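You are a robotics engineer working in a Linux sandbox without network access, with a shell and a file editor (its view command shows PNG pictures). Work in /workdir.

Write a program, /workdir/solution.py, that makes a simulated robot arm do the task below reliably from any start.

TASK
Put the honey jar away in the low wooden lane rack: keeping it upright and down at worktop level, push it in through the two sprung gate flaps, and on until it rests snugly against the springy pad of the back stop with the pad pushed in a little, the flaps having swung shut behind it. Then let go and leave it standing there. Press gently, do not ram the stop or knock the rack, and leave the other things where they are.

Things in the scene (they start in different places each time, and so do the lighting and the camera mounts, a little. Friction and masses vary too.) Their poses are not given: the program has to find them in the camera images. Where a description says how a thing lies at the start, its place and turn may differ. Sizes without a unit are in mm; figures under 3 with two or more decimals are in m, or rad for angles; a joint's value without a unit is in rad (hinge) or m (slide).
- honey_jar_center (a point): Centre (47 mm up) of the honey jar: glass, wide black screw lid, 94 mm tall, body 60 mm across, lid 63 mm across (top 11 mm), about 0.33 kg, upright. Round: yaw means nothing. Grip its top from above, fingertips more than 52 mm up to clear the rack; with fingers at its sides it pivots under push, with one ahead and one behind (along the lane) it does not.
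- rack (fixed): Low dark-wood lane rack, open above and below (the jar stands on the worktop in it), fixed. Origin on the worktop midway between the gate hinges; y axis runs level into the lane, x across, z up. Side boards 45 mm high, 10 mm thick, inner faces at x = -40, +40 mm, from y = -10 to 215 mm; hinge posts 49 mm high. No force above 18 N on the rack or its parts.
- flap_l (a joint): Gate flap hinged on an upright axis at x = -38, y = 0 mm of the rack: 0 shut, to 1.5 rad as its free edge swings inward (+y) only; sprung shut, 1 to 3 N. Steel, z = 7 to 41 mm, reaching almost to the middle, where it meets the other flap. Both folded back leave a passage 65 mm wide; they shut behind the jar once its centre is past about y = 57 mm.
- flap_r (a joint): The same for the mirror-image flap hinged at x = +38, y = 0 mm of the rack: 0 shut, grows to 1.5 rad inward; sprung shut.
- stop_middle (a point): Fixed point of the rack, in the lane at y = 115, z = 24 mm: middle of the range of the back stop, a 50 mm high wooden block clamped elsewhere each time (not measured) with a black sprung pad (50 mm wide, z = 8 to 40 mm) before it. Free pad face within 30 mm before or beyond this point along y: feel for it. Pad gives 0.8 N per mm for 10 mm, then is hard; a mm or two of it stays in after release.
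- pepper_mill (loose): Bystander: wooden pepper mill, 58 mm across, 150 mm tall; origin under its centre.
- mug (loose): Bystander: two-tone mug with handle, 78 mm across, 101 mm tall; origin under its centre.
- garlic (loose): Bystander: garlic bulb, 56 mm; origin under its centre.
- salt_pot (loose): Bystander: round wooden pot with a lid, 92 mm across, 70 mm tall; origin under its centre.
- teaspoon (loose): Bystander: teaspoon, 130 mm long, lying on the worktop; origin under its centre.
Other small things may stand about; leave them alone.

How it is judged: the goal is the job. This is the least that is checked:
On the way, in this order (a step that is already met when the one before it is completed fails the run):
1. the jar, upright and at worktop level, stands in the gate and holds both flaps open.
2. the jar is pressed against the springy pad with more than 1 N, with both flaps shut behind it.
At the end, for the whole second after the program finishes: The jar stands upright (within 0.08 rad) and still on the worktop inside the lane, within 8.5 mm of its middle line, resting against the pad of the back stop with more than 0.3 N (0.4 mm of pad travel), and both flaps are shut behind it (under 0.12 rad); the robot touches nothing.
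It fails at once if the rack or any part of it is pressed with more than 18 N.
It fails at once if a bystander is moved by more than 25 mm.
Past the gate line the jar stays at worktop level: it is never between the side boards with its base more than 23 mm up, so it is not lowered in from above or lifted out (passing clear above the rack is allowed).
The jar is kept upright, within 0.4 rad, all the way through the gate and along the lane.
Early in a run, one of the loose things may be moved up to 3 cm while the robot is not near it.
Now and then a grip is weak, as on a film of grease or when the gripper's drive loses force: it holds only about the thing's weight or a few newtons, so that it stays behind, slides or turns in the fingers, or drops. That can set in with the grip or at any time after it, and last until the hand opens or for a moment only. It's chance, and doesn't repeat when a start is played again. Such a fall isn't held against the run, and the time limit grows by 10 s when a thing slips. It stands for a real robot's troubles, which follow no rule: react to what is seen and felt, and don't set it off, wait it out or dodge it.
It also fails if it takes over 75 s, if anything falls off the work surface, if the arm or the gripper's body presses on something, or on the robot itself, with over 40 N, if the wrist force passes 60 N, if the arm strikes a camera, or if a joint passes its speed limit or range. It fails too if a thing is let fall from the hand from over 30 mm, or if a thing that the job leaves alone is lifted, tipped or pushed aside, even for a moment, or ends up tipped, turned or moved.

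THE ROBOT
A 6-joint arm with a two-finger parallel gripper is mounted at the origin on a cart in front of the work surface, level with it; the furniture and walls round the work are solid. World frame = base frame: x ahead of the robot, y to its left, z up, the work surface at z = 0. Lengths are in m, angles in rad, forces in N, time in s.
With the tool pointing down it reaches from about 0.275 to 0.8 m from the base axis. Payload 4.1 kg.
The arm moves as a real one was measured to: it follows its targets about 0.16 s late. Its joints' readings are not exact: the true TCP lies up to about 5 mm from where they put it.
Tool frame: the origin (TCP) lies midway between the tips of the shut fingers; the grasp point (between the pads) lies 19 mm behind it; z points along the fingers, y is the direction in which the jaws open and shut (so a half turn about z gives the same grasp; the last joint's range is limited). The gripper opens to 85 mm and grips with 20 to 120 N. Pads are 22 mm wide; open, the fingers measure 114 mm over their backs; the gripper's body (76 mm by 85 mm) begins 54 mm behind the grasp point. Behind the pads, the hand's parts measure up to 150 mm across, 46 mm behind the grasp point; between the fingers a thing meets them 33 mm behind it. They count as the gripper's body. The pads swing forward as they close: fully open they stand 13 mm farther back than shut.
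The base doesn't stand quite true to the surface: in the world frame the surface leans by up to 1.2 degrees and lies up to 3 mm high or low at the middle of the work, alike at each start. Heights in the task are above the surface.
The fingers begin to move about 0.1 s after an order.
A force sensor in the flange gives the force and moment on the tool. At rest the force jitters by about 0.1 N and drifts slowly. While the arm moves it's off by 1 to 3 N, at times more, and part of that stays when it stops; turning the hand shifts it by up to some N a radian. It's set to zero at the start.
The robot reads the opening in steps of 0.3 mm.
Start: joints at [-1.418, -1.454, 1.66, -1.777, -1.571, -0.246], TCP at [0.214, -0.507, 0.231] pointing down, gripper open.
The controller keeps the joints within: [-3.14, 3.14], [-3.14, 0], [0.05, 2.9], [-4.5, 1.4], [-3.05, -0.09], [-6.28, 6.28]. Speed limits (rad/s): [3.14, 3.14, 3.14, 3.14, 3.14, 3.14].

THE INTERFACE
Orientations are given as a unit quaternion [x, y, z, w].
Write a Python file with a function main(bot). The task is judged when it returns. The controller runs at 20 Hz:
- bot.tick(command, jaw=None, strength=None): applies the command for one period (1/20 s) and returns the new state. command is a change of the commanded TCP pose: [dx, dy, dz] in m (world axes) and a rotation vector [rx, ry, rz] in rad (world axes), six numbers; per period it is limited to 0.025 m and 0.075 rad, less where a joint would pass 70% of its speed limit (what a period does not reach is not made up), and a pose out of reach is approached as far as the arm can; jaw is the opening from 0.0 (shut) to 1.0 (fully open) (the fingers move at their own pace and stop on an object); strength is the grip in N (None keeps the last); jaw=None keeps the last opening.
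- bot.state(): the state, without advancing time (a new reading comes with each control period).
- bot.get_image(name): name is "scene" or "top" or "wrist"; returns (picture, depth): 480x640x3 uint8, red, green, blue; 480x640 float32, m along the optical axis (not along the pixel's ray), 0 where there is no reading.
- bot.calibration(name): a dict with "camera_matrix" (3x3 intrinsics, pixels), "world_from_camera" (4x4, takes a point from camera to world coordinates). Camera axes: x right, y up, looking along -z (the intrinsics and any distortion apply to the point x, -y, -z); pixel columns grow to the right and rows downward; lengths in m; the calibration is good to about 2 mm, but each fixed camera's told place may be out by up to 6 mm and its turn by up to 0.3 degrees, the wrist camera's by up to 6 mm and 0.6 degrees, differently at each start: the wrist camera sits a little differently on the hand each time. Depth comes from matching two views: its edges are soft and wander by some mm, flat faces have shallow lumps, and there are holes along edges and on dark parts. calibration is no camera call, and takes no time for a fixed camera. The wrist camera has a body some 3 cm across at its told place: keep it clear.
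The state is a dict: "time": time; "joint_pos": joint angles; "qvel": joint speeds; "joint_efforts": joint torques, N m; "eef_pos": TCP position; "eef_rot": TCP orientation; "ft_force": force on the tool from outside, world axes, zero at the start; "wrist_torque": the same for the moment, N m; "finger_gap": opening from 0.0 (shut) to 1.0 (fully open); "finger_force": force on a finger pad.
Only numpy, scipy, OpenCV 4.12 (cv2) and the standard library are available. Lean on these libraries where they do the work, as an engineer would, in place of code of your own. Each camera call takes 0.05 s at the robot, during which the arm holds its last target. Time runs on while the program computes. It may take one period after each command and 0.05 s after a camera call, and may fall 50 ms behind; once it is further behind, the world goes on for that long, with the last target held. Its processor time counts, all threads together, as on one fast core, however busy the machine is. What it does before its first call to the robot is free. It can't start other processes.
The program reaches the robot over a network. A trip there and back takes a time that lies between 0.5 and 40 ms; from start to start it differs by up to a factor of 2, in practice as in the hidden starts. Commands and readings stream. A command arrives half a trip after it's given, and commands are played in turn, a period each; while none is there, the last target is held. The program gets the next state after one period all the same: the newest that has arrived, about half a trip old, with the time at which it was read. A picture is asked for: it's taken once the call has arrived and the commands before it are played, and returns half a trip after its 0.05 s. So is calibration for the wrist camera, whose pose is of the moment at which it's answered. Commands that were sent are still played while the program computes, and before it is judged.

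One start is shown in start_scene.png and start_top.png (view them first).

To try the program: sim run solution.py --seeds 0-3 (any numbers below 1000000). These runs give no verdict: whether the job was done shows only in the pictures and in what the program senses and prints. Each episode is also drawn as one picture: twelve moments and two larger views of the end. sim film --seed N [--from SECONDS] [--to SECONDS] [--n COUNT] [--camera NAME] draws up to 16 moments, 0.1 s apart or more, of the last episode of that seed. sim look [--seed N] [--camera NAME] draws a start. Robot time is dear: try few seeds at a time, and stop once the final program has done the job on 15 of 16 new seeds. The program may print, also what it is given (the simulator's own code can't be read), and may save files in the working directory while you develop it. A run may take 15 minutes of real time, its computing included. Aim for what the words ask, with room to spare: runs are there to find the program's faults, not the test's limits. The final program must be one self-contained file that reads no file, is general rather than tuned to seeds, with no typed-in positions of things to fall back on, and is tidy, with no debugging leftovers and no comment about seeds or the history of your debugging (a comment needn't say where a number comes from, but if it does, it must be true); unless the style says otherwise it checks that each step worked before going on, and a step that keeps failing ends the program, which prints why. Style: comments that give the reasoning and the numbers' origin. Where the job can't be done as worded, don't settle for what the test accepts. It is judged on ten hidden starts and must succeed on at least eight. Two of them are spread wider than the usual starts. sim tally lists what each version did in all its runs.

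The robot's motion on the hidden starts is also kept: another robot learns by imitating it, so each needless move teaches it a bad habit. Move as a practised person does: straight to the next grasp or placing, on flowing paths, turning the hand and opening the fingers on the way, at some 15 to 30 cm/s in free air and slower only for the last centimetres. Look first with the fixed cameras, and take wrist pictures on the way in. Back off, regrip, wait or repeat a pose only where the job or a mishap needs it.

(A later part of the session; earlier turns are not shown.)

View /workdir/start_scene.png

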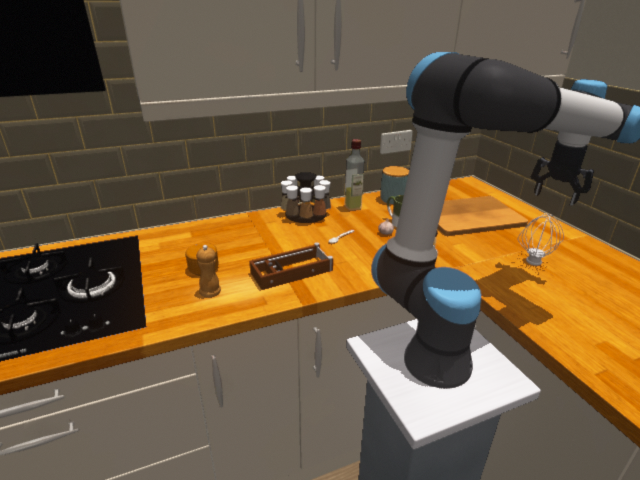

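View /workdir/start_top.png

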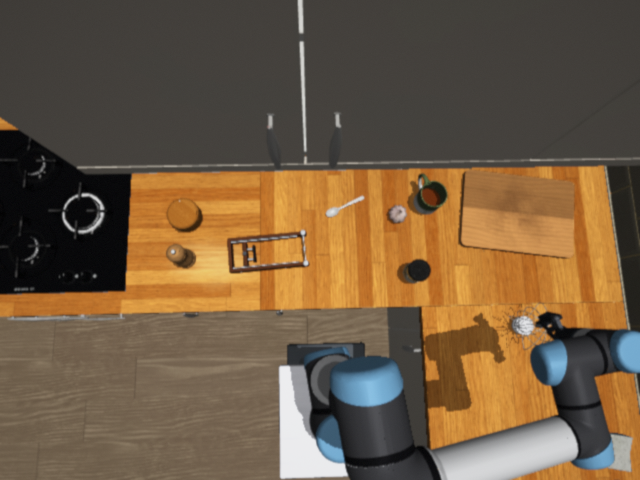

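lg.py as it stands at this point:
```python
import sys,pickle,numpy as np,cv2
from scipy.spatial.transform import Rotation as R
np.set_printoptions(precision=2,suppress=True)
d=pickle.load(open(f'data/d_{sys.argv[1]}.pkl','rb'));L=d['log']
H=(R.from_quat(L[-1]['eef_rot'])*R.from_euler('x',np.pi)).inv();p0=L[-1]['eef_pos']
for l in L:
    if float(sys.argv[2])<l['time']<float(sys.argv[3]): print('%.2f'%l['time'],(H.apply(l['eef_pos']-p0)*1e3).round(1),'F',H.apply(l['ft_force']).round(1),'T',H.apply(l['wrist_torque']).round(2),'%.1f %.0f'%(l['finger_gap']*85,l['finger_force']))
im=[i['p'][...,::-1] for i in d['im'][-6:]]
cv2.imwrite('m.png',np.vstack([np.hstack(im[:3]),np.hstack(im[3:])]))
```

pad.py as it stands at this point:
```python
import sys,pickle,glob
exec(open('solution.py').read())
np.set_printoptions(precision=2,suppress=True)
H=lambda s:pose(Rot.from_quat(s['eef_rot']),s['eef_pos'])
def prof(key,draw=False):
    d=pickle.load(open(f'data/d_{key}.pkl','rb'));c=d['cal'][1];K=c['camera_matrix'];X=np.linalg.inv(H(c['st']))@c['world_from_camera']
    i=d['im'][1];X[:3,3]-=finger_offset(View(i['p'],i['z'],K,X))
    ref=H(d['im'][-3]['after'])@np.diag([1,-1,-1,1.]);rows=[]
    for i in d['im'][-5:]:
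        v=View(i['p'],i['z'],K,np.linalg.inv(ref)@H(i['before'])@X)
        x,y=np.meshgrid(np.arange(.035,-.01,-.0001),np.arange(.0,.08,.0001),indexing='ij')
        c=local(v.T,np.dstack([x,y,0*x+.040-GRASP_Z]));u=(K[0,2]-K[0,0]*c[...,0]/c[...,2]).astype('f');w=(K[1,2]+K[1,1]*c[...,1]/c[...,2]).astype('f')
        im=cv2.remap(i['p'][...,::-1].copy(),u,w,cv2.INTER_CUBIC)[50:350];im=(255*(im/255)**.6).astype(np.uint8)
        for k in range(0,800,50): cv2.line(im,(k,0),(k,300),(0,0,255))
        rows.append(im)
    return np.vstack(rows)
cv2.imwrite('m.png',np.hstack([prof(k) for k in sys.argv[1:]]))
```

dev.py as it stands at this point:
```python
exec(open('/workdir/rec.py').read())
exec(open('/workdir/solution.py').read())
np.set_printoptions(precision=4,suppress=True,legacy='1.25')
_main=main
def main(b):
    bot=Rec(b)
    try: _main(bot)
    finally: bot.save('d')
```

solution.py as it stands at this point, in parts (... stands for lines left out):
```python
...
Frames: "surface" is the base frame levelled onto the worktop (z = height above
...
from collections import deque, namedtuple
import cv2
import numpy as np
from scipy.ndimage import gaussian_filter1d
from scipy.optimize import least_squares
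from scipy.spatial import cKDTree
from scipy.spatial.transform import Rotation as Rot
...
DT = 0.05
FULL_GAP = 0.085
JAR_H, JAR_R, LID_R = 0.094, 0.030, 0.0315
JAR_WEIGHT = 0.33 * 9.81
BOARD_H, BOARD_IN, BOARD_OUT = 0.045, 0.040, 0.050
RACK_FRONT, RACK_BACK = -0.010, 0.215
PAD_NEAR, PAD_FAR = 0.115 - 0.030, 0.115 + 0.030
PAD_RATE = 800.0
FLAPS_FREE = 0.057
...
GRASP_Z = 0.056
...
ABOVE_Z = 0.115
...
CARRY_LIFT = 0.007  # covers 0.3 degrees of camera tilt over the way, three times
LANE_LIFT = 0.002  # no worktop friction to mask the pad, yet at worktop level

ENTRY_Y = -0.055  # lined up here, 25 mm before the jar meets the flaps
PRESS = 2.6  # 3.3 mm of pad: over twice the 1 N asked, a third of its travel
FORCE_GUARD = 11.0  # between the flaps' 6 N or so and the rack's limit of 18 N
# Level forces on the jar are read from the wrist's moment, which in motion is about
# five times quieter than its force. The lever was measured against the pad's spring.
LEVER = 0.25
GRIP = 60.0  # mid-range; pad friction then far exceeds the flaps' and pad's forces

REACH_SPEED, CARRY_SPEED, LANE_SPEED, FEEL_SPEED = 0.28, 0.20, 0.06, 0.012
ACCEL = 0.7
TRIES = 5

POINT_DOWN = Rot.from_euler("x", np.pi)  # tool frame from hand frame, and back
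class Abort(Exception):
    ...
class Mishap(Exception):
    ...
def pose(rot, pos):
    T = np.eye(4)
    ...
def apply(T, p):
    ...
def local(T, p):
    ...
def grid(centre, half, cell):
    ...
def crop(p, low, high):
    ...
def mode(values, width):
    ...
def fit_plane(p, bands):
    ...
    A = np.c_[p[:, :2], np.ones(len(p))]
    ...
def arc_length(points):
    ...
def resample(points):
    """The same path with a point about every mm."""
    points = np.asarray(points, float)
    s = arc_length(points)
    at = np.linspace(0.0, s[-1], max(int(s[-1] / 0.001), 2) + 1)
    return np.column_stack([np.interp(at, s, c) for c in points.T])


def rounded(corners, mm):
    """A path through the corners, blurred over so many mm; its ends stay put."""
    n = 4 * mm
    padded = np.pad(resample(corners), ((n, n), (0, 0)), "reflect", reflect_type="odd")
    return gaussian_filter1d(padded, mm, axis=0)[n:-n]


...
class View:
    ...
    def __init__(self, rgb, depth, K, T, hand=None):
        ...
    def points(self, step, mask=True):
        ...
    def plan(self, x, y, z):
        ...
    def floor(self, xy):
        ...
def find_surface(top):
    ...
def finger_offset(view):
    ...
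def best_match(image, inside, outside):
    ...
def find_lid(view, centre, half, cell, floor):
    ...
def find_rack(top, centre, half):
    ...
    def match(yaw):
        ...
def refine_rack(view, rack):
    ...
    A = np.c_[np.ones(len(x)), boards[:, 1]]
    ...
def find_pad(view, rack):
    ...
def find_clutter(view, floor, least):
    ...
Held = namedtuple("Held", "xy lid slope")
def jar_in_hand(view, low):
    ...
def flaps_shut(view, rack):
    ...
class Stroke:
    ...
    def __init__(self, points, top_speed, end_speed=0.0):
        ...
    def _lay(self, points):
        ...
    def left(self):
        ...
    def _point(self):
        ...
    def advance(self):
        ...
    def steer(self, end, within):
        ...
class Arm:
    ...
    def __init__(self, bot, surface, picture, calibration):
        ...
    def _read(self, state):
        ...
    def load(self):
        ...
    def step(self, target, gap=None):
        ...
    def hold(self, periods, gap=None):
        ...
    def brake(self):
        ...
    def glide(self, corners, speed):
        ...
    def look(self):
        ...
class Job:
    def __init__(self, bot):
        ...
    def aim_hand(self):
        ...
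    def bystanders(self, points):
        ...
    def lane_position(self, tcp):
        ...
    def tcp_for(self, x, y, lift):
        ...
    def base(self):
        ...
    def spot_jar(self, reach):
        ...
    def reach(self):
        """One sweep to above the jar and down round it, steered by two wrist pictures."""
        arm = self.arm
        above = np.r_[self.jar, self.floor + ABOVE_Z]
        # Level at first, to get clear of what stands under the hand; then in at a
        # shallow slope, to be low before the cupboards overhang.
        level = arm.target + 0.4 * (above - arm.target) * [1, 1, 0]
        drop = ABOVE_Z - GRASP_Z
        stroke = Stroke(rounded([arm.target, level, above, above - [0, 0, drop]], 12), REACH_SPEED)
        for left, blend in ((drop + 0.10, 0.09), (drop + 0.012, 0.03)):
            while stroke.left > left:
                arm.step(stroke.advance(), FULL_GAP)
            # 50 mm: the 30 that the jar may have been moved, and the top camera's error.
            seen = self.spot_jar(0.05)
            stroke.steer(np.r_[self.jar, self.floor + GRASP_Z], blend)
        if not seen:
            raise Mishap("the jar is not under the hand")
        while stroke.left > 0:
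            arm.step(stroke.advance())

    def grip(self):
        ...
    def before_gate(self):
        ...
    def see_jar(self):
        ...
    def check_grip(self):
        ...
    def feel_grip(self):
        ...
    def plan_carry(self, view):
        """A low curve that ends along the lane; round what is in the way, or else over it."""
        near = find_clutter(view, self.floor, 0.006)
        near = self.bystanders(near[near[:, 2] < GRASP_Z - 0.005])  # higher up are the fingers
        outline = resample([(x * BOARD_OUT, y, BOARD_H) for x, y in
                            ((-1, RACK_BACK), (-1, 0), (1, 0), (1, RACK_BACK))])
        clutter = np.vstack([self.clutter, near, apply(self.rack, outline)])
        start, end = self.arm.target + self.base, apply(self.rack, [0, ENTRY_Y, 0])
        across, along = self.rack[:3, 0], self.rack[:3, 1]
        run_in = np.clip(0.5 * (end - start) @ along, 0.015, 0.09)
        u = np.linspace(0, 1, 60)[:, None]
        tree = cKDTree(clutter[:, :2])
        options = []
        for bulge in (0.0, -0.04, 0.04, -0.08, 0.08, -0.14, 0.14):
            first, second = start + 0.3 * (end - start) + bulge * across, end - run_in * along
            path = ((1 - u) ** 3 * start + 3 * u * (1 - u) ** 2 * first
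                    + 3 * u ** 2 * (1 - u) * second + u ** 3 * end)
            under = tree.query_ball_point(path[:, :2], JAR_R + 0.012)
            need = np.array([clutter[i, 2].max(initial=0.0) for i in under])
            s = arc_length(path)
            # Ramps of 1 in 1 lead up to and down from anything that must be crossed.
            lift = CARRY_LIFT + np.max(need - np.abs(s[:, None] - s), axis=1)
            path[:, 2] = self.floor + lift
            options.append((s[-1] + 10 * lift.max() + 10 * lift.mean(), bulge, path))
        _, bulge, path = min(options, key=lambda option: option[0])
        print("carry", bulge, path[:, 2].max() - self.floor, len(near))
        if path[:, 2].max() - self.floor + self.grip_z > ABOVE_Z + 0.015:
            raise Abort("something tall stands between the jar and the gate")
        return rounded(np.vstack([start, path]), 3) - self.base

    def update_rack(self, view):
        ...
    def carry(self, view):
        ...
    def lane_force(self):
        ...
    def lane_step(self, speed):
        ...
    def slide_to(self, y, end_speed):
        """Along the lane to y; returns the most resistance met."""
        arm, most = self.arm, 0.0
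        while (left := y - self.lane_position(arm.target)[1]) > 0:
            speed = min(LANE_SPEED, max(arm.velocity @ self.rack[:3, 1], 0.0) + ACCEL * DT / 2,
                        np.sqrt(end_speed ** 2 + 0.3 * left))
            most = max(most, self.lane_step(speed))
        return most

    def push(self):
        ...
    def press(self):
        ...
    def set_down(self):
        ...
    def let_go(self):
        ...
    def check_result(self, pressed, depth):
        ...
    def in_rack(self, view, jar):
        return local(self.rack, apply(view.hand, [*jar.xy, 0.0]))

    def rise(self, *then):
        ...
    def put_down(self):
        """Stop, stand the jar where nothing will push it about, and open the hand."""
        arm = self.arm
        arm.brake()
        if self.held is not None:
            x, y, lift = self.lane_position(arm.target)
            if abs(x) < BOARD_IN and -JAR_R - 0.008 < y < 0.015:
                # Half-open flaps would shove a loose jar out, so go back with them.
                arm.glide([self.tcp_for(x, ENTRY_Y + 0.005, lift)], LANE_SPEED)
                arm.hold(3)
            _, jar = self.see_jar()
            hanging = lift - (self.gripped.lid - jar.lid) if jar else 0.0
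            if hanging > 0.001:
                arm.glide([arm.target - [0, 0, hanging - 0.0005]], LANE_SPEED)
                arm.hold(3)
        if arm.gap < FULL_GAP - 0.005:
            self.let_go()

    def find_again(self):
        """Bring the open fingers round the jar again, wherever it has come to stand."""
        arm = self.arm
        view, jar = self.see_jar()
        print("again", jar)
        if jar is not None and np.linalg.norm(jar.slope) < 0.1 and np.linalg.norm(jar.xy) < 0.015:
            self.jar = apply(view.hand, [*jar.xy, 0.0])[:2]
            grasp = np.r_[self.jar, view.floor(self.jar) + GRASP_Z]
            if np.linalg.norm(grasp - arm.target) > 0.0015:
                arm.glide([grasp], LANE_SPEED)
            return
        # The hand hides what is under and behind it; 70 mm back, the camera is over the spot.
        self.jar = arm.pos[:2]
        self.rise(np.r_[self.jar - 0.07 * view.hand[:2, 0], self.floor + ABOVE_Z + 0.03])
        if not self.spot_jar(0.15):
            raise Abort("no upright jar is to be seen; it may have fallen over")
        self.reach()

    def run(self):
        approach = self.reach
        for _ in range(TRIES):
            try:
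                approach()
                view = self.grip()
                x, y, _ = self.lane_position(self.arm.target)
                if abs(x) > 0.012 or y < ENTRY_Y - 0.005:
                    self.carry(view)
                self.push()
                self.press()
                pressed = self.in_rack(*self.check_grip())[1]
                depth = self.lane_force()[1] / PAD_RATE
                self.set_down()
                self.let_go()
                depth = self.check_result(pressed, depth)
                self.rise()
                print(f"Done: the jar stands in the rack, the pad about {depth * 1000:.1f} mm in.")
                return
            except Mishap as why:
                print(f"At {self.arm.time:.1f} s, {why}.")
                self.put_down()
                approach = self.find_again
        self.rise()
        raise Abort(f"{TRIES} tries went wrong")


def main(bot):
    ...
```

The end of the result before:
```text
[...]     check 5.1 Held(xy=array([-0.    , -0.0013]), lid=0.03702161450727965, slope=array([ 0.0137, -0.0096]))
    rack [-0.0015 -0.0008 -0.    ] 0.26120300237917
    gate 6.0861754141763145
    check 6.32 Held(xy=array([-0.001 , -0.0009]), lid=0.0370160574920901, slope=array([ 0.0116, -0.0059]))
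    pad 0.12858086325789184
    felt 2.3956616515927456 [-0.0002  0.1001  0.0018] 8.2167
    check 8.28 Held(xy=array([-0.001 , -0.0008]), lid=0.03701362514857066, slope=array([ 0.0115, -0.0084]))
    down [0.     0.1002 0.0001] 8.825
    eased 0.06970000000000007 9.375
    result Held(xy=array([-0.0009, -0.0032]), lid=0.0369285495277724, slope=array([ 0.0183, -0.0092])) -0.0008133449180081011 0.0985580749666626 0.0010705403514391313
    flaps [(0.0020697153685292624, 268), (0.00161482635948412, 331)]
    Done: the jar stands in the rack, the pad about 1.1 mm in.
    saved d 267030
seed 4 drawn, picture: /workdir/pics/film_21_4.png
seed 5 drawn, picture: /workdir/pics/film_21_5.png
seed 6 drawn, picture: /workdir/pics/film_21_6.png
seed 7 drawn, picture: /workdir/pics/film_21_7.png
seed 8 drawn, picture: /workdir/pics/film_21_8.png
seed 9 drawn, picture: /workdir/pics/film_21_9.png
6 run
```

```bash
cd /workdir; cat > pad2.py <<'E'
import sys,pickle,glob
exec(open('solution.py').read())
np.set_printoptions(precision=2,suppress=True)
H=lambda s:pose(Rot.from_quat(s['eef_rot']),s['eef_pos'])
def prof(key):
    d=pickle.load(open(f'data/d_{key}.pkl','rb'));c=d['cal'][1];K=c['camera_matrix'];X=np.linalg.inv(H(c['st']))@c['world_from_camera']
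    i=d['im'][1];X[:3,3]-=finger_offset(View(i['p'],i['z'],K,X))
    ref=H(d['im'][-1]['after'])@np.diag([1,-1,-1,1.]);e=[];rows=[]
    for i in d['im'][-2:]:
        T=np.linalg.inv(ref)@H(i['before'])@X
        x,y=np.meshgrid(np.arange(.030,.005,-.0001),np.arange(.02,.07,.0001),indexing='ij')
        c=local(T,np.dstack([x,y,0*x+.040-GRASP_Z]));u=(K[0,2]-K[0,0]*c[...,0]/c[...,2]).astype('f');w=(K[1,2]+K[1,1]*c[...,1]/c[...,2]).astype('f')
        im=cv2.remap(i['p'].astype('f'),u,w,cv2.INTER_LINEAR);rows.append(im[...,::-1])
        g=gaussian_filter1d(im[170:230,:,0].mean(0),4,order=1);a=np.argmax(g[100:240])+100
        b=np.argmin(g[330:460])+330 if 0 else 0
        e.append(a/10)
    i=d['im'][-2];L=d['log'];R_=ref[:3,:3]
    tx=np.array([(l['wrist_torque']@R_)[0] for l in L]);yy=np.array([local(ref,l['eef_pos'])[1] for l in L])*1e3
    n=i['i'];base=np.median(tx[-8:]);k=[j for j in range(n-12,n) if base-tx[j]>.1]
    w=np.polyfit(yy[k],base-tx[k],1);yi=local(ref,i['before']['eef_pos'])[1]*1e3;depth=yi+w[1]/w[0]
    print(key,'slope %.3f depth %.2f back %.2f left %.2f'%(w[0],depth,e[0]-e[1],depth-e[0]+e[1]))
    return np.vstack(rows),d
o=[prof(k) for k in sys.argv[1:]]
im=np.full((900,1500,3),255,np.uint8)
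for j,(_,d) in enumerate(o[:3]):
    t=np.array([l['time'] for l in d['log']]);p=np.array([l['eef_pos'] for l in d['log']]);v=np.linalg.norm(np.diff(p,axis=0),axis=1)/np.diff(t)
    y0=290+300*j
    cv2.polylines(im,[np.c_[t[1:]*80,y0-v*900].astype(np.int32)],False,(255,0,0));cv2.polylines(im,[np.c_[t*80,y0-p[:,2]*1000].astype(np.int32)],False,(0,150,0))
    cv2.polylines(im,[np.c_[1300-p[:,1]*380-150,y0-(p[:,0]-.1)*380].astype(np.int32)],False,(0,0,255));cv2.line(im,(0,y0),(1500,y0),0)
cv2.imwrite('m.png',im)
E
python3 pad2.py 295127 269417 277192 294257 268324 267030; python3 lg.py 277192 8.4 10.4;  python3 pad2.py 295127 269417 277192 >/dev/null
```

View /workdir/m.png

```text
295127 slope 0.187 depth 3.58 back 2.10 left 1.48
269417 slope 0.185 depth 3.18 back 1.90 left 1.28
277192 slope 0.196 depth 3.77 back 2.30 left 1.47
294257 slope 0.187 depth 3.25 back 1.60 left 1.65
268324 slope 0.183 depth 3.14 back 1.70 left 1.44
267030 slope 0.189 depth 3.31 back 2.00 left 1.31
8.42 [ -0.3  -5.1 -55.6] F [-5.6 -1.3 -3.2] T [ 0.02  0.15 -0.13] 61.2 66
8.47 [ -0.3  -4.5 -55.6] F [-6.  -1.6 -3.5] T [ 0.01  0.16 -0.12] 61.2 66
8.52 [ -0.3  -3.9 -55.6] F [-5.6 -1.3 -2.9] T [ 0.01  0.15 -0.13] 61.2 66
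8.57 [ -0.3  -3.3 -55.6] F [-5.6 -1.7 -2.7] T [-0.16  0.17 -0.13] 61.2 66
8.62 [ -0.3  -2.8 -55.6] F [-5.6 -2.4 -2.5] T [-0.29  0.18 -0.13] 61.2 66
8.67 [ -0.3  -2.2 -55.5] F [-5.9 -2.9 -2.6] T [-0.4   0.2  -0.14] 61.2 66
8.72 [ -0.3  -1.7 -55.5] F [-5.8 -3.1 -2. ] T [-0.47  0.21 -0.12] 61.2 66
8.77 [ -0.3  -1.4 -55.5] F [-5.9 -3.2 -2.1] T [-0.54  0.21 -0.13] 61.2 66
8.82 [ -0.3  -1.1 -55.5] F [-6.1 -3.8 -1.9] T [-0.62  0.23 -0.12] 61.2 66
8.87 [ -0.3  -0.8 -55.5] F [-6.  -4.2 -1.8] T [-0.67  0.24 -0.12] 61.2 66
8.92 [ -0.3  -0.6 -55.5] F [-6.  -4.2 -1.9] T [-0.71  0.24 -0.12] 61.2 66
8.97 [ -0.3  -0.5 -55.5] F [-5.8 -4.  -1.9] T [-0.72  0.24 -0.12] 61.2 66
9.08 [ -0.2  -0.4 -55.5] F [-5.7 -4.  -1.7] T [-0.73  0.24 -0.13] 61.2 66
9.13 [ -0.2  -0.4 -55.6] F [-6.  -4.3 -1.6] T [-0.72  0.26 -0.11] 61.2 66
9.18 [ -0.2  -0.3 -55.8] F [-5.8 -4.5 -1.6] T [-0.73  0.22 -0.12] 61.2 66
9.23 [ -0.2  -0.3 -56. ] F [-5.8 -4.8 -1.6] T [-0.74  0.22 -0.12] 61.2 66
9.28 [ -0.2  -0.3 -56.2] F [-5.7 -4.7 -1.8] T [-0.74  0.18 -0.11] 61.2 66
9.33 [ -0.2  -0.3 -56.4] F [-5.3 -4.8 -1.7] T [-0.74  0.18 -0.1 ] 61.2 66
9.38 [ -0.2  -0.3 -56.6] F [-5.6 -5.6  1. ] T [-0.86  0.26 -0.11] 61.2 67
9.43 [ -0.   -0.3 -56.7] F [-6.7 -6.1  4. ] T [-1.02  0.5  -0.07] 61.2 67
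9.48 [  0.   -0.3 -56.7] F [-7.3 -6.6  6.7] T [-1.18  0.74 -0.06] 61.2 67
9.53 [  0.1  -0.3 -56.7] F [-7.7 -6.9  7.3] T [-1.2   0.79 -0.07] 61.2 67
9.58 [  0.1  -0.3 -56.7] F [-6.7 -6.2  4.4] T [-1.08  0.61 -0.07] 61.2 67
9.63 [ -0.1  -0.3 -56.8] F [-5.1 -4.8 -4.3] T [-0.8   0.11 -0.12] 62.4 11
9.68 [ -0.2  -0.3 -56.9] F [-5.6 -3.5 -0.2] T [-0.39  0.22 -0.11] 63.4 1
9.73 [ -0.2  -0.2 -56.8] F [-5.9 -3.3 -0.6] T [-0.33  0.21 -0.11] 64.0 1
9.78 [ -0.2  -0.2 -56.8] F [-5.5 -3.2 -0.7] T [-0.29  0.18 -0.11] 64.6 1
9.83 [ -0.2  -0.1 -56.8] F [-5.5 -2.9 -0.9] T [-0.22  0.18 -0.11] 65.5 1
9.88 [ -0.2  -0.1 -56.8] F [-5.4 -3.  -1. ] T [-0.19  0.18 -0.1 ] 66.1 0
9.93 [ -0.2  -0.1 -56.8] F [-5.7 -2.7 -0.9] T [-0.19  0.17 -0.12] 66.7 0
9.98 [ -0.2  -0.1 -56.8] F [-5.6 -2.6 -1.1] T [-0.17  0.18 -0.12] 67.7 0
10.03 [ -0.2  -0.1 -56.8] F [-5.3 -2.3 -0.8] T [-0.13  0.18 -0.12] 68.3 0
10.08 [ -0.1  -0.1 -56.7] F [-5.6 -1.5  0.3] T [ 0.    0.16 -0.12] 68.9 0
10.13 [ -0.1  -0.  -56.7] F [-5.7 -1.4  0.1] T [ 0.01  0.17 -0.12] 69.5 0
10.18 [ -0.1  -0.  -56.7] F [-5.7 -1.5  0.2] T [ 0.    0.16 -0.12] 70.4 0
10.23 [ -0.1  -0.  -56.7] F [-5.5 -1.6  0.2] T [-0.02  0.17 -0.12] 73.8 0
10.28 [ -0.1  -0.  -56.7] F [-5.6 -1.8  0.3] T [-0.01  0.17 -0.13] 80.3 0
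```

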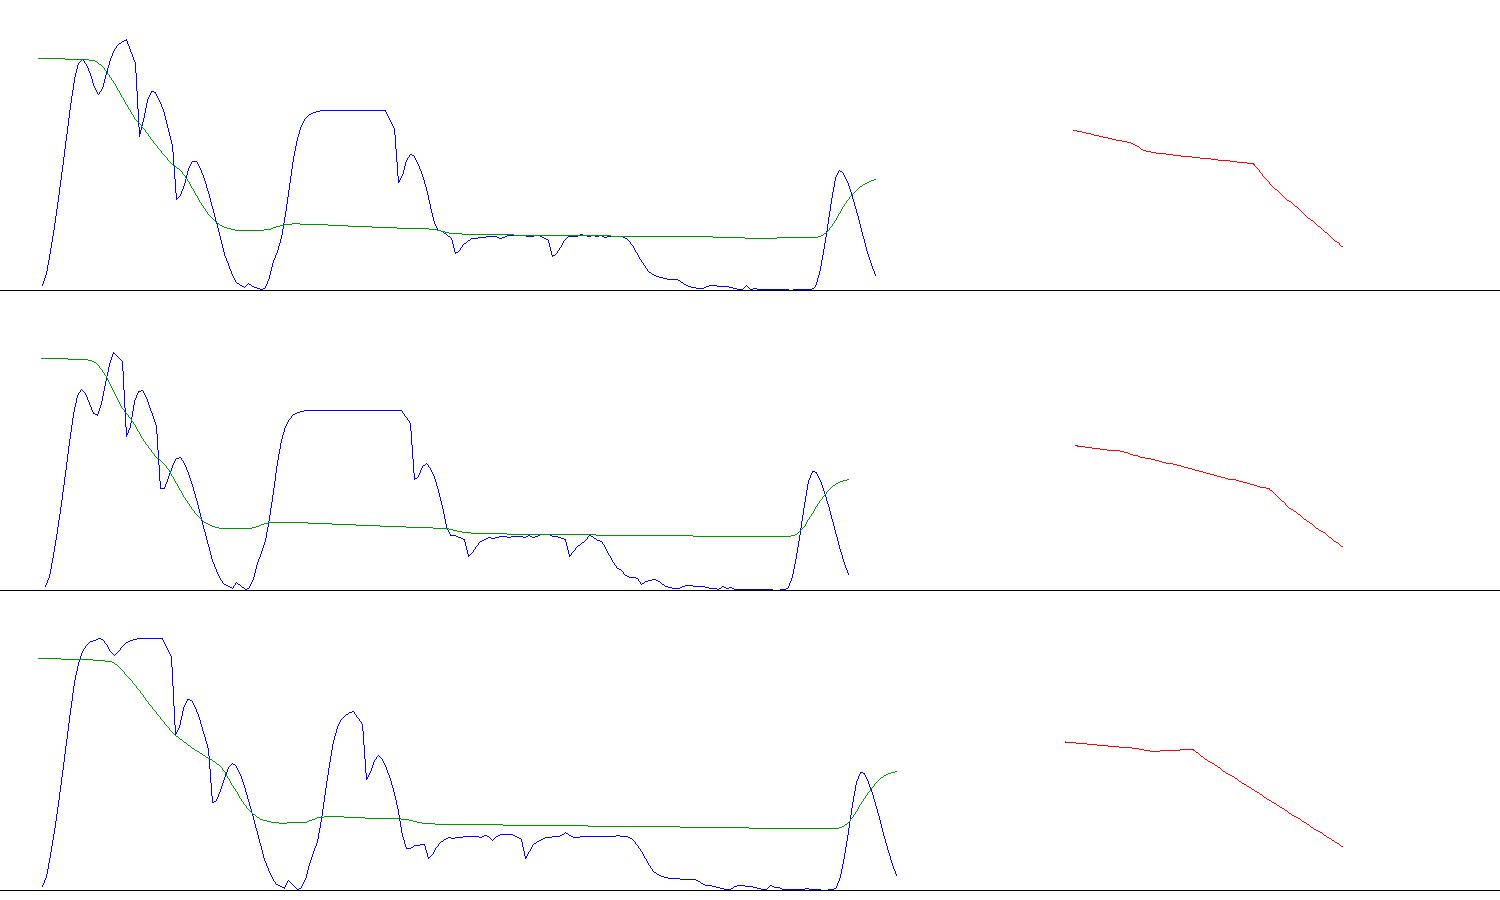

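```bash
cd /workdir; python3 - <<'E'
import re
s=open('solution.py').read()
def rep(a,b):
    global s
    assert s.count(a)==1,(a,s.count(a)); s=s.replace(a,b)
s=re.sub(r'\n *print\("[a-z]+", [^\n]*','',s)
rep("LEVER = 0.25","LEVER = 0.235")
rep('''def rounded(corners, mm):''','''def bezier(a, b, c, d):
    u = np.linspace(0.0, 1.0, 60)[:, None]
    return (1 - u) ** 3 * a + 3 * u * (1 - u) * ((1 - u) * b + u * c) + u ** 3 * d


def rounded(corners, mm):''')
rep('''        level = arm.target + 0.4 * (above - arm.target) * [1, 1, 0]
        drop = ABOVE_Z - GRASP_Z
        stroke = Stroke(rounded([arm.target, level, above, above - [0, 0, drop]], 12), REACH_SPEED)
''','''        way = (above - arm.target) * [1, 1, 0]
        sweep = bezier(arm.target, arm.target + 0.45 * way, above - 0.3 * way + [0, 0, 0.03], above)
        drop = ABOVE_Z - GRASP_Z
        stroke = Stroke(rounded([*sweep, above - [0, 0, drop]], 12), REACH_SPEED)
''')
rep('''        u = np.linspace(0, 1, 60)[:, None]
        tree''','''        tree''')
rep('''            first, second = start + 0.3 * (end - start) + bulge * across, end - run_in * along
            path = ((1 - u) ** 3 * start + 3 * u * (1 - u) ** 2 * first
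                    + 3 * u ** 2 * (1 - u) * second + u ** 3 * end)
''','''            path = bezier(start, start + 0.3 * (end - start) + bulge * across, end - run_in * along, end)
            # 12 mm of berth, about the top camera's error.
''')
rep('''            options.append((s[-1] + 10 * lift.max() + 10 * lift.mean(), bulge, path))
        _, bulge, path = min(options, key=lambda option: option[0])
''','''            # Height weighs heavily: the lower the jar, the less a slip can do to it.
            options.append((s[-1] + 10 * (lift.max() + lift.mean()), path))
        _, path = min(options, key=lambda option: option[0])
''')
rep('''            most = max(most, self.lane_step(speed))
        return most
''','''            against = self.lane_step(speed)
            most = max(most, against)
            if against > 2.0 and self.lane_position(arm.pos)[1] > PAD_NEAR - JAR_R - 0.005:
                arm.brake()  # past the flaps, this is the pad, sooner than it was seen
                break
        return most
''')
rep('''        return local(self.rack, apply(view.hand, [*jar.xy, 0.0]))
''','''        """The jar's place at the pad's height, which is 38 mm below where see_jar measures it."""
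        return local(self.rack, apply(view.hand, [*(jar.xy + 0.038 * jar.slope), 0.0]))
''')
rep('''        arm.brake()
        if self.held is not None:
''','''        arm.brake()
        if not 0.05 < arm.gap < FULL_GAP - 0.005:
            # Open already, or shut on nothing: then opening might knock the jar over.
            self.held = None
            return
        if self.held is not None:
''')
rep('''            hanging = lift - (self.gripped.lid - jar.lid) if jar else 0.0
''','''            hanging = 0.0
            if jar is not None:  # a tilted jar lands sooner, on its rim
                hanging = lift - (self.gripped.lid - jar.lid) - JAR_R * np.linalg.norm(jar.slope)
''')
rep('''        if arm.gap < FULL_GAP - 0.005:
            self.let_go()
''','''        self.let_go()
''')
rep('''        if jar is not None and np.linalg.norm(jar.slope) < 0.1 and np.linalg.norm(jar.xy) < 0.015:
''','''        between = jar is not None and np.linalg.norm(jar.xy) < 0.015
        if between and np.linalg.norm(jar.slope) < 0.1 and arm.gap > 2 * LID_R + 0.005:
''')
rep('''                arm.glide([grasp], LANE_SPEED)
            return
''','''                arm.glide([grasp], LANE_SPEED)
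            return
''')
open('solution.py','w').write(s)
E
cat > dev.py <<'E'
exec(open('/workdir/rec.py').read())
exec(open('/workdir/solution.py').read())
np.set_printoptions(precision=4,suppress=True,legacy='1.25')
import os
J=[]
def wrap(n):
    f=getattr(Job,n)
    def g(s,*a):
        J[:]=[s]
        r=f(s,*a); print(' ',n,'%.2f'%s.arm.time,(local(s.rack,s.arm.pos)*1e3).round(1), r[1] if n=='see_jar' else ''); return r
    setattr(Job,n,g)
for n in 'reach grip carry push press set_down let_go put_down find_again see_jar'.split(): wrap(n)
FAULT={10:(-0.14,0.78,6),11:(-0.008,0.77,6),12:(0.03,0.77,6),13:(-0.15,1.0,14)}
class F(Rec):
    fault=None;n=0
    def tick(s,c,jaw=None,strength=None):
        if s.fault and J and J[0].held is not None and s.n<s.fault[2] and local(J[0].rack,J[0].arm.pos)[1]>s.fault[0]:
            s.n+=1; jaw=s.fault[1] if s.n<s.fault[2] else 0.
        return Rec.tick(s,c,jaw,strength)
_main=main
def main(b):
    bot=F(b)
    if os.path.exists('/workdir/fault'): bot.fault=eval(open('/workdir/fault').read())
    try: _main(bot)
    finally: bot.save('d')
E
echo "(-0.14,0.78,6)" > fault; sim run dev.py --seeds 10 | cut -c1-190
echo "(-0.008,0.77,6)" > fault; sim run dev.py --seeds 11 | cut -c1-190
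echo "(0.022,0.77,6)" > fault; sim run dev.py --seeds 12 | cut -c1-190; rm fault
```

```text
seed 10: ran (13.12 s, 0.33 s of it while the program computed)
  peaks (forces smoothed over 0.04 s; joint_speed as a share of its limit): {'wrist_N': 9.88, 'joint_speed': 0.32}
  printed:
      reach 2.88 [ -53.1 -196.1   62.5] 
      see_jar 3.33 [ -52.6 -196.4   58.1] Held(xy=array([-0.0008,  0.0004]), lid=0.03644037224857506, slope=array([ 0.0031, -0.004 ]))
      grip 3.33 [ -52.6 -196.4   56.8] 
      see_jar 4.10 [ -14.7 -124.7   63.6] Held(xy=array([-0.0006,  0.0003]), lid=0.03633921971160045, slope=array([ 0.0082, -0.0048]))
    At 4.2 s, the grip gave way.
      see_jar 4.52 [ -8.6 -91.9  64.1] Held(xy=array([-0.0023,  0.0018]), lid=0.029470807923127777, slope=array([ 0.011 , -0.0038]))
      let_go 4.97 [ -9.4 -93.   63.7] 
      put_down 4.97 [ -9.4 -93.   63.7] 
      see_jar 5.03 [ -9.4 -93.   63.7] Held(xy=array([-0.0019,  0.0007]), lid=0.02950479182166695, slope=array([ 0.0065, -0.0054]))
      find_again 5.28 [-10.4 -92.6  59.6] 
      see_jar 5.75 [-10.9 -92.4  56.5] Held(xy=array([-0.0002,  0.0002]), lid=0.036594666459176514, slope=array([ 0.0044, -0.0011]))
      grip 5.75 [-10.9 -92.4  56.6] 
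      carry 6.25 [ -2.2 -68.6  63.3] 
      see_jar 6.52 [ -0.1 -49.   60.1] Held(xy=array([-0.    ,  0.0007]), lid=0.03648662588247051, slope=array([ 0.0071, -0.001 ]))
      see_jar 7.73 [ 0.1 19.  58.4] Held(xy=array([-0.0006,  0.0002]), lid=0.03650375957392139, slope=array([ 0.0128, -0.0022]))
      push 8.78 [-0.1 76.7 58.3] 
      press 9.48 [-0.1 87.3 58.3] 
      see_jar 9.55 [-0.1 87.4 58.3] Held(xy=array([-0.0006,  0.0003]), lid=0.036509805299184184, slope=array([ 0.0081, -0.0008]))
      set_down 10.15 [ 0.1 87.5 56.4] 
      let_go 10.90 [ 0.1 87.8 56.5] 
      see_jar 10.97 [ 0.1 87.8 56.5] Held(xy=array([-0.0006, -0.0021]), lid=0.03654039521090396, slope=array([ 0.0069, -0.0005]))
    Done: the jar stands in the rack, the pad about 1.0 mm in.
    saved d 282012
seed 10 drawn, picture: /workdir/pics/film_22_10.png
1 run
seed 11: ran (16.71 s, 0.29 s of it while the program computed)
  peaks (forces smoothed over 0.04 s; joint_speed as a share of its limit): {'wrist_N': 9.39, 'joint_speed': 0.31}
  printed:
      reach 2.75 [  75.1 -360.1   66.2] 
      see_jar 3.22 [  75.5 -360.3   60.3] Held(xy=array([-0.0025, -0.0009]), lid=0.03812440340545614, slope=array([ 0.006, -0.008]))
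      grip 3.22 [  75.5 -360.3   55.4] 
      see_jar 4.83 [   9.6 -117.7   62.3] Held(xy=array([-0.0025, -0.0012]), lid=0.038075878295534424, slope=array([ 0.0096, -0.0088]))
      carry 5.23 [  0.5 -64.8  62.4] 
      see_jar 5.50 [  2.2 -48.9  59. ] Held(xy=array([-0.0023, -0.001 ]), lid=0.03804383041848978, slope=array([ 0.0102, -0.0094]))
    At 6.4 s, the grip gave way.
      see_jar 7.81 [  2.2 -48.5  57.2] Held(xy=array([-0.0007, -0.0005]), lid=0.036515364507993364, slope=array([ 0.0118, -0.0078]))
      let_go 8.26 [  2.3 -49.   57.3] 
      put_down 8.26 [  2.3 -49.   57.3] 
      see_jar 8.32 [  2.3 -49.   57.4] Held(xy=array([-0.0009, -0.0006]), lid=0.03637471293791973, slope=array([ 0.0104, -0.0033]))
      find_again 8.38 [  2.3 -49.   57.4] 
      see_jar 8.84 [  1.8 -49.5  56.6] Held(xy=array([-0.0001, -0.0004]), lid=0.03699085551292039, slope=array([ 0.0081, -0.0067]))
      grip 8.84 [  1.8 -49.5  56.5] 
      see_jar 9.05 [  0.6 -47.7  57.1] Held(xy=array([-0.0002, -0.0004]), lid=0.03701953343597559, slope=array([ 0.0083, -0.0037]))
      see_jar 10.32 [ 0.  22.  58.3] Held(xy=array([-0.0014, -0.001 ]), lid=0.036030359031639425, slope=array([-0.0078, -0.0168]))
      push 10.97 [ 0.2 56.1 58.5] 
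      see_jar 11.13 [ 0.2 61.  58.5] Held(xy=array([-0.001 , -0.0007]), lid=0.035282843128322826, slope=array([ 0.0135, -0.0039]))
    At 11.1 s, the jar slipped: 1.7 mm down, 0.9 mm aside, 0.01 rad of tilt.
      see_jar 11.39 [ 0.2 61.7 58.5] Held(xy=array([-0.0011, -0.0007]), lid=0.03529519009698371, slope=array([ 0.0098, -0.0055]))
      let_go 11.84 [ 0.2 61.5 58.5] 
      put_down 11.84 [ 0.2 61.5 58.5] 
      see_jar 11.91 [ 0.2 61.5 58.5] Held(xy=array([-0.0012, -0.0006]), lid=0.03530214677351643, slope=array([ 0.01  , -0.0032]))
      find_again 12.01 [ 0.1 61.5 58.3] 
      see_jar 12.47 [-0.6 61.1 56.7] Held(xy=array([ 0.    , -0.0007]), lid=0.036989406404436084, slope=array([ 0.0103, -0.0033]))
      grip 12.47 [-0.6 61.1 56.5] 
      push 12.53 [-0.6 61.1 56.5] 
      press 13.12 [-0.3 66.1 58.2] 
      see_jar 13.18 [-0.3 66.2 58.2] Held(xy=array([-0.    , -0.0008]), lid=0.03690953469587625, slope=array([ 0.0111, -0.0056]))
      set_down 13.73 [ 0.1 66.4 56.6] 
      let_go 14.48 [-0.  66.6 56.7] 
      see_jar 14.55 [-0.  66.6 56.7] Held(xy=array([ 0.    , -0.0032]), lid=0.03693374202677236, slope=array([ 0.0094, -0.0036]))
    Done: the jar stands in the rack, the pad about 1.4 mm in.
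    saved d 270459
seed 11 drawn, picture: /workdir/pics/film_23_11.png
1 run
seed 12: ran (13.72 s, 0.35 s of it while the program computed)
  peaks (forces smoothed over 0.04 s; joint_speed as a share of its limit): {'wrist_N': 9.85, 'joint_speed': 0.31}
  printed:
      reach 2.52 [  19.6 -435.3   70.9] 
      see_jar 2.98 [  20.  -435.5   64.9] Held(xy=array([-0.0012,  0.0006]), lid=0.0363989015625296, slope=array([-0.0051, -0.0082]))
      grip 2.98 [  20.  -435.5   56.8] 
      see_jar 4.89 [   3.2 -126.1   63.6] Held(xy=array([-0.0011,  0.0003]), lid=0.0363139383441089, slope=array([-0.0017, -0.0044]))
      carry 5.29 [ -0.4 -68.   63.9] 
      see_jar 5.55 [  0.9 -50.6  60.6] Held(xy=array([-0.0011,  0.0004]), lid=0.03628721332193736, slope=array([-0.005 , -0.0086]))
      see_jar 6.77 [ 1.2 18.4 58.6] Held(xy=array([-0.0015,  0.0002]), lid=0.03631326731031067, slope=array([ 0.0041, -0.0068]))
    At 7.0 s, the grip gave way.
      see_jar 7.28 [ 1.3 33.5 58.9] Held(xy=array([-0.0013, -0.0015]), lid=0.03526717934478681, slope=array([-0.0066, -0.0306]))
      let_go 7.83 [ 1.  32.9 58.6] 
      put_down 7.83 [ 1.  32.9 58.6] 
      see_jar 7.90 [ 1.  32.9 58.6] Held(xy=array([-0.0013, -0.0003]), lid=0.0344868537753353, slope=array([-0.0023, -0.0001]))
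      find_again 8.05 [ 0.7 32.8 58. ] 
      see_jar 8.52 [ 0.1 32.6 56.5] Held(xy=array([-0.0001,  0.0005]), lid=0.03653410292588001, slope=array([-0.001 , -0.0011]))
      grip 8.52 [ 0.1 32.6 56.6] 
      push 9.37 [-0.1 67.9 58.4] 
      press 10.12 [-0.1 79.1 58.4] 
      see_jar 10.18 [-0.1 79.3 58.4] Held(xy=array([-0.0001,  0.0005]), lid=0.036427650682226566, slope=array([-0.0031,  0.0017]))
      set_down 10.73 [ 0.2 79.4 56.7] 
      let_go 11.48 [ 0.1 79.6 56.7] 
      see_jar 11.55 [ 0.1 79.6 56.7] Held(xy=array([-0.0001, -0.0022]), lid=0.03644996000260302, slope=array([0.0004, 0.0022]))
    Done: the jar stands in the rack, the pad about 1.4 mm in.
    saved d 273994
seed 12 drawn, picture: /workdir/pics/film_24_12.png
1 run
```

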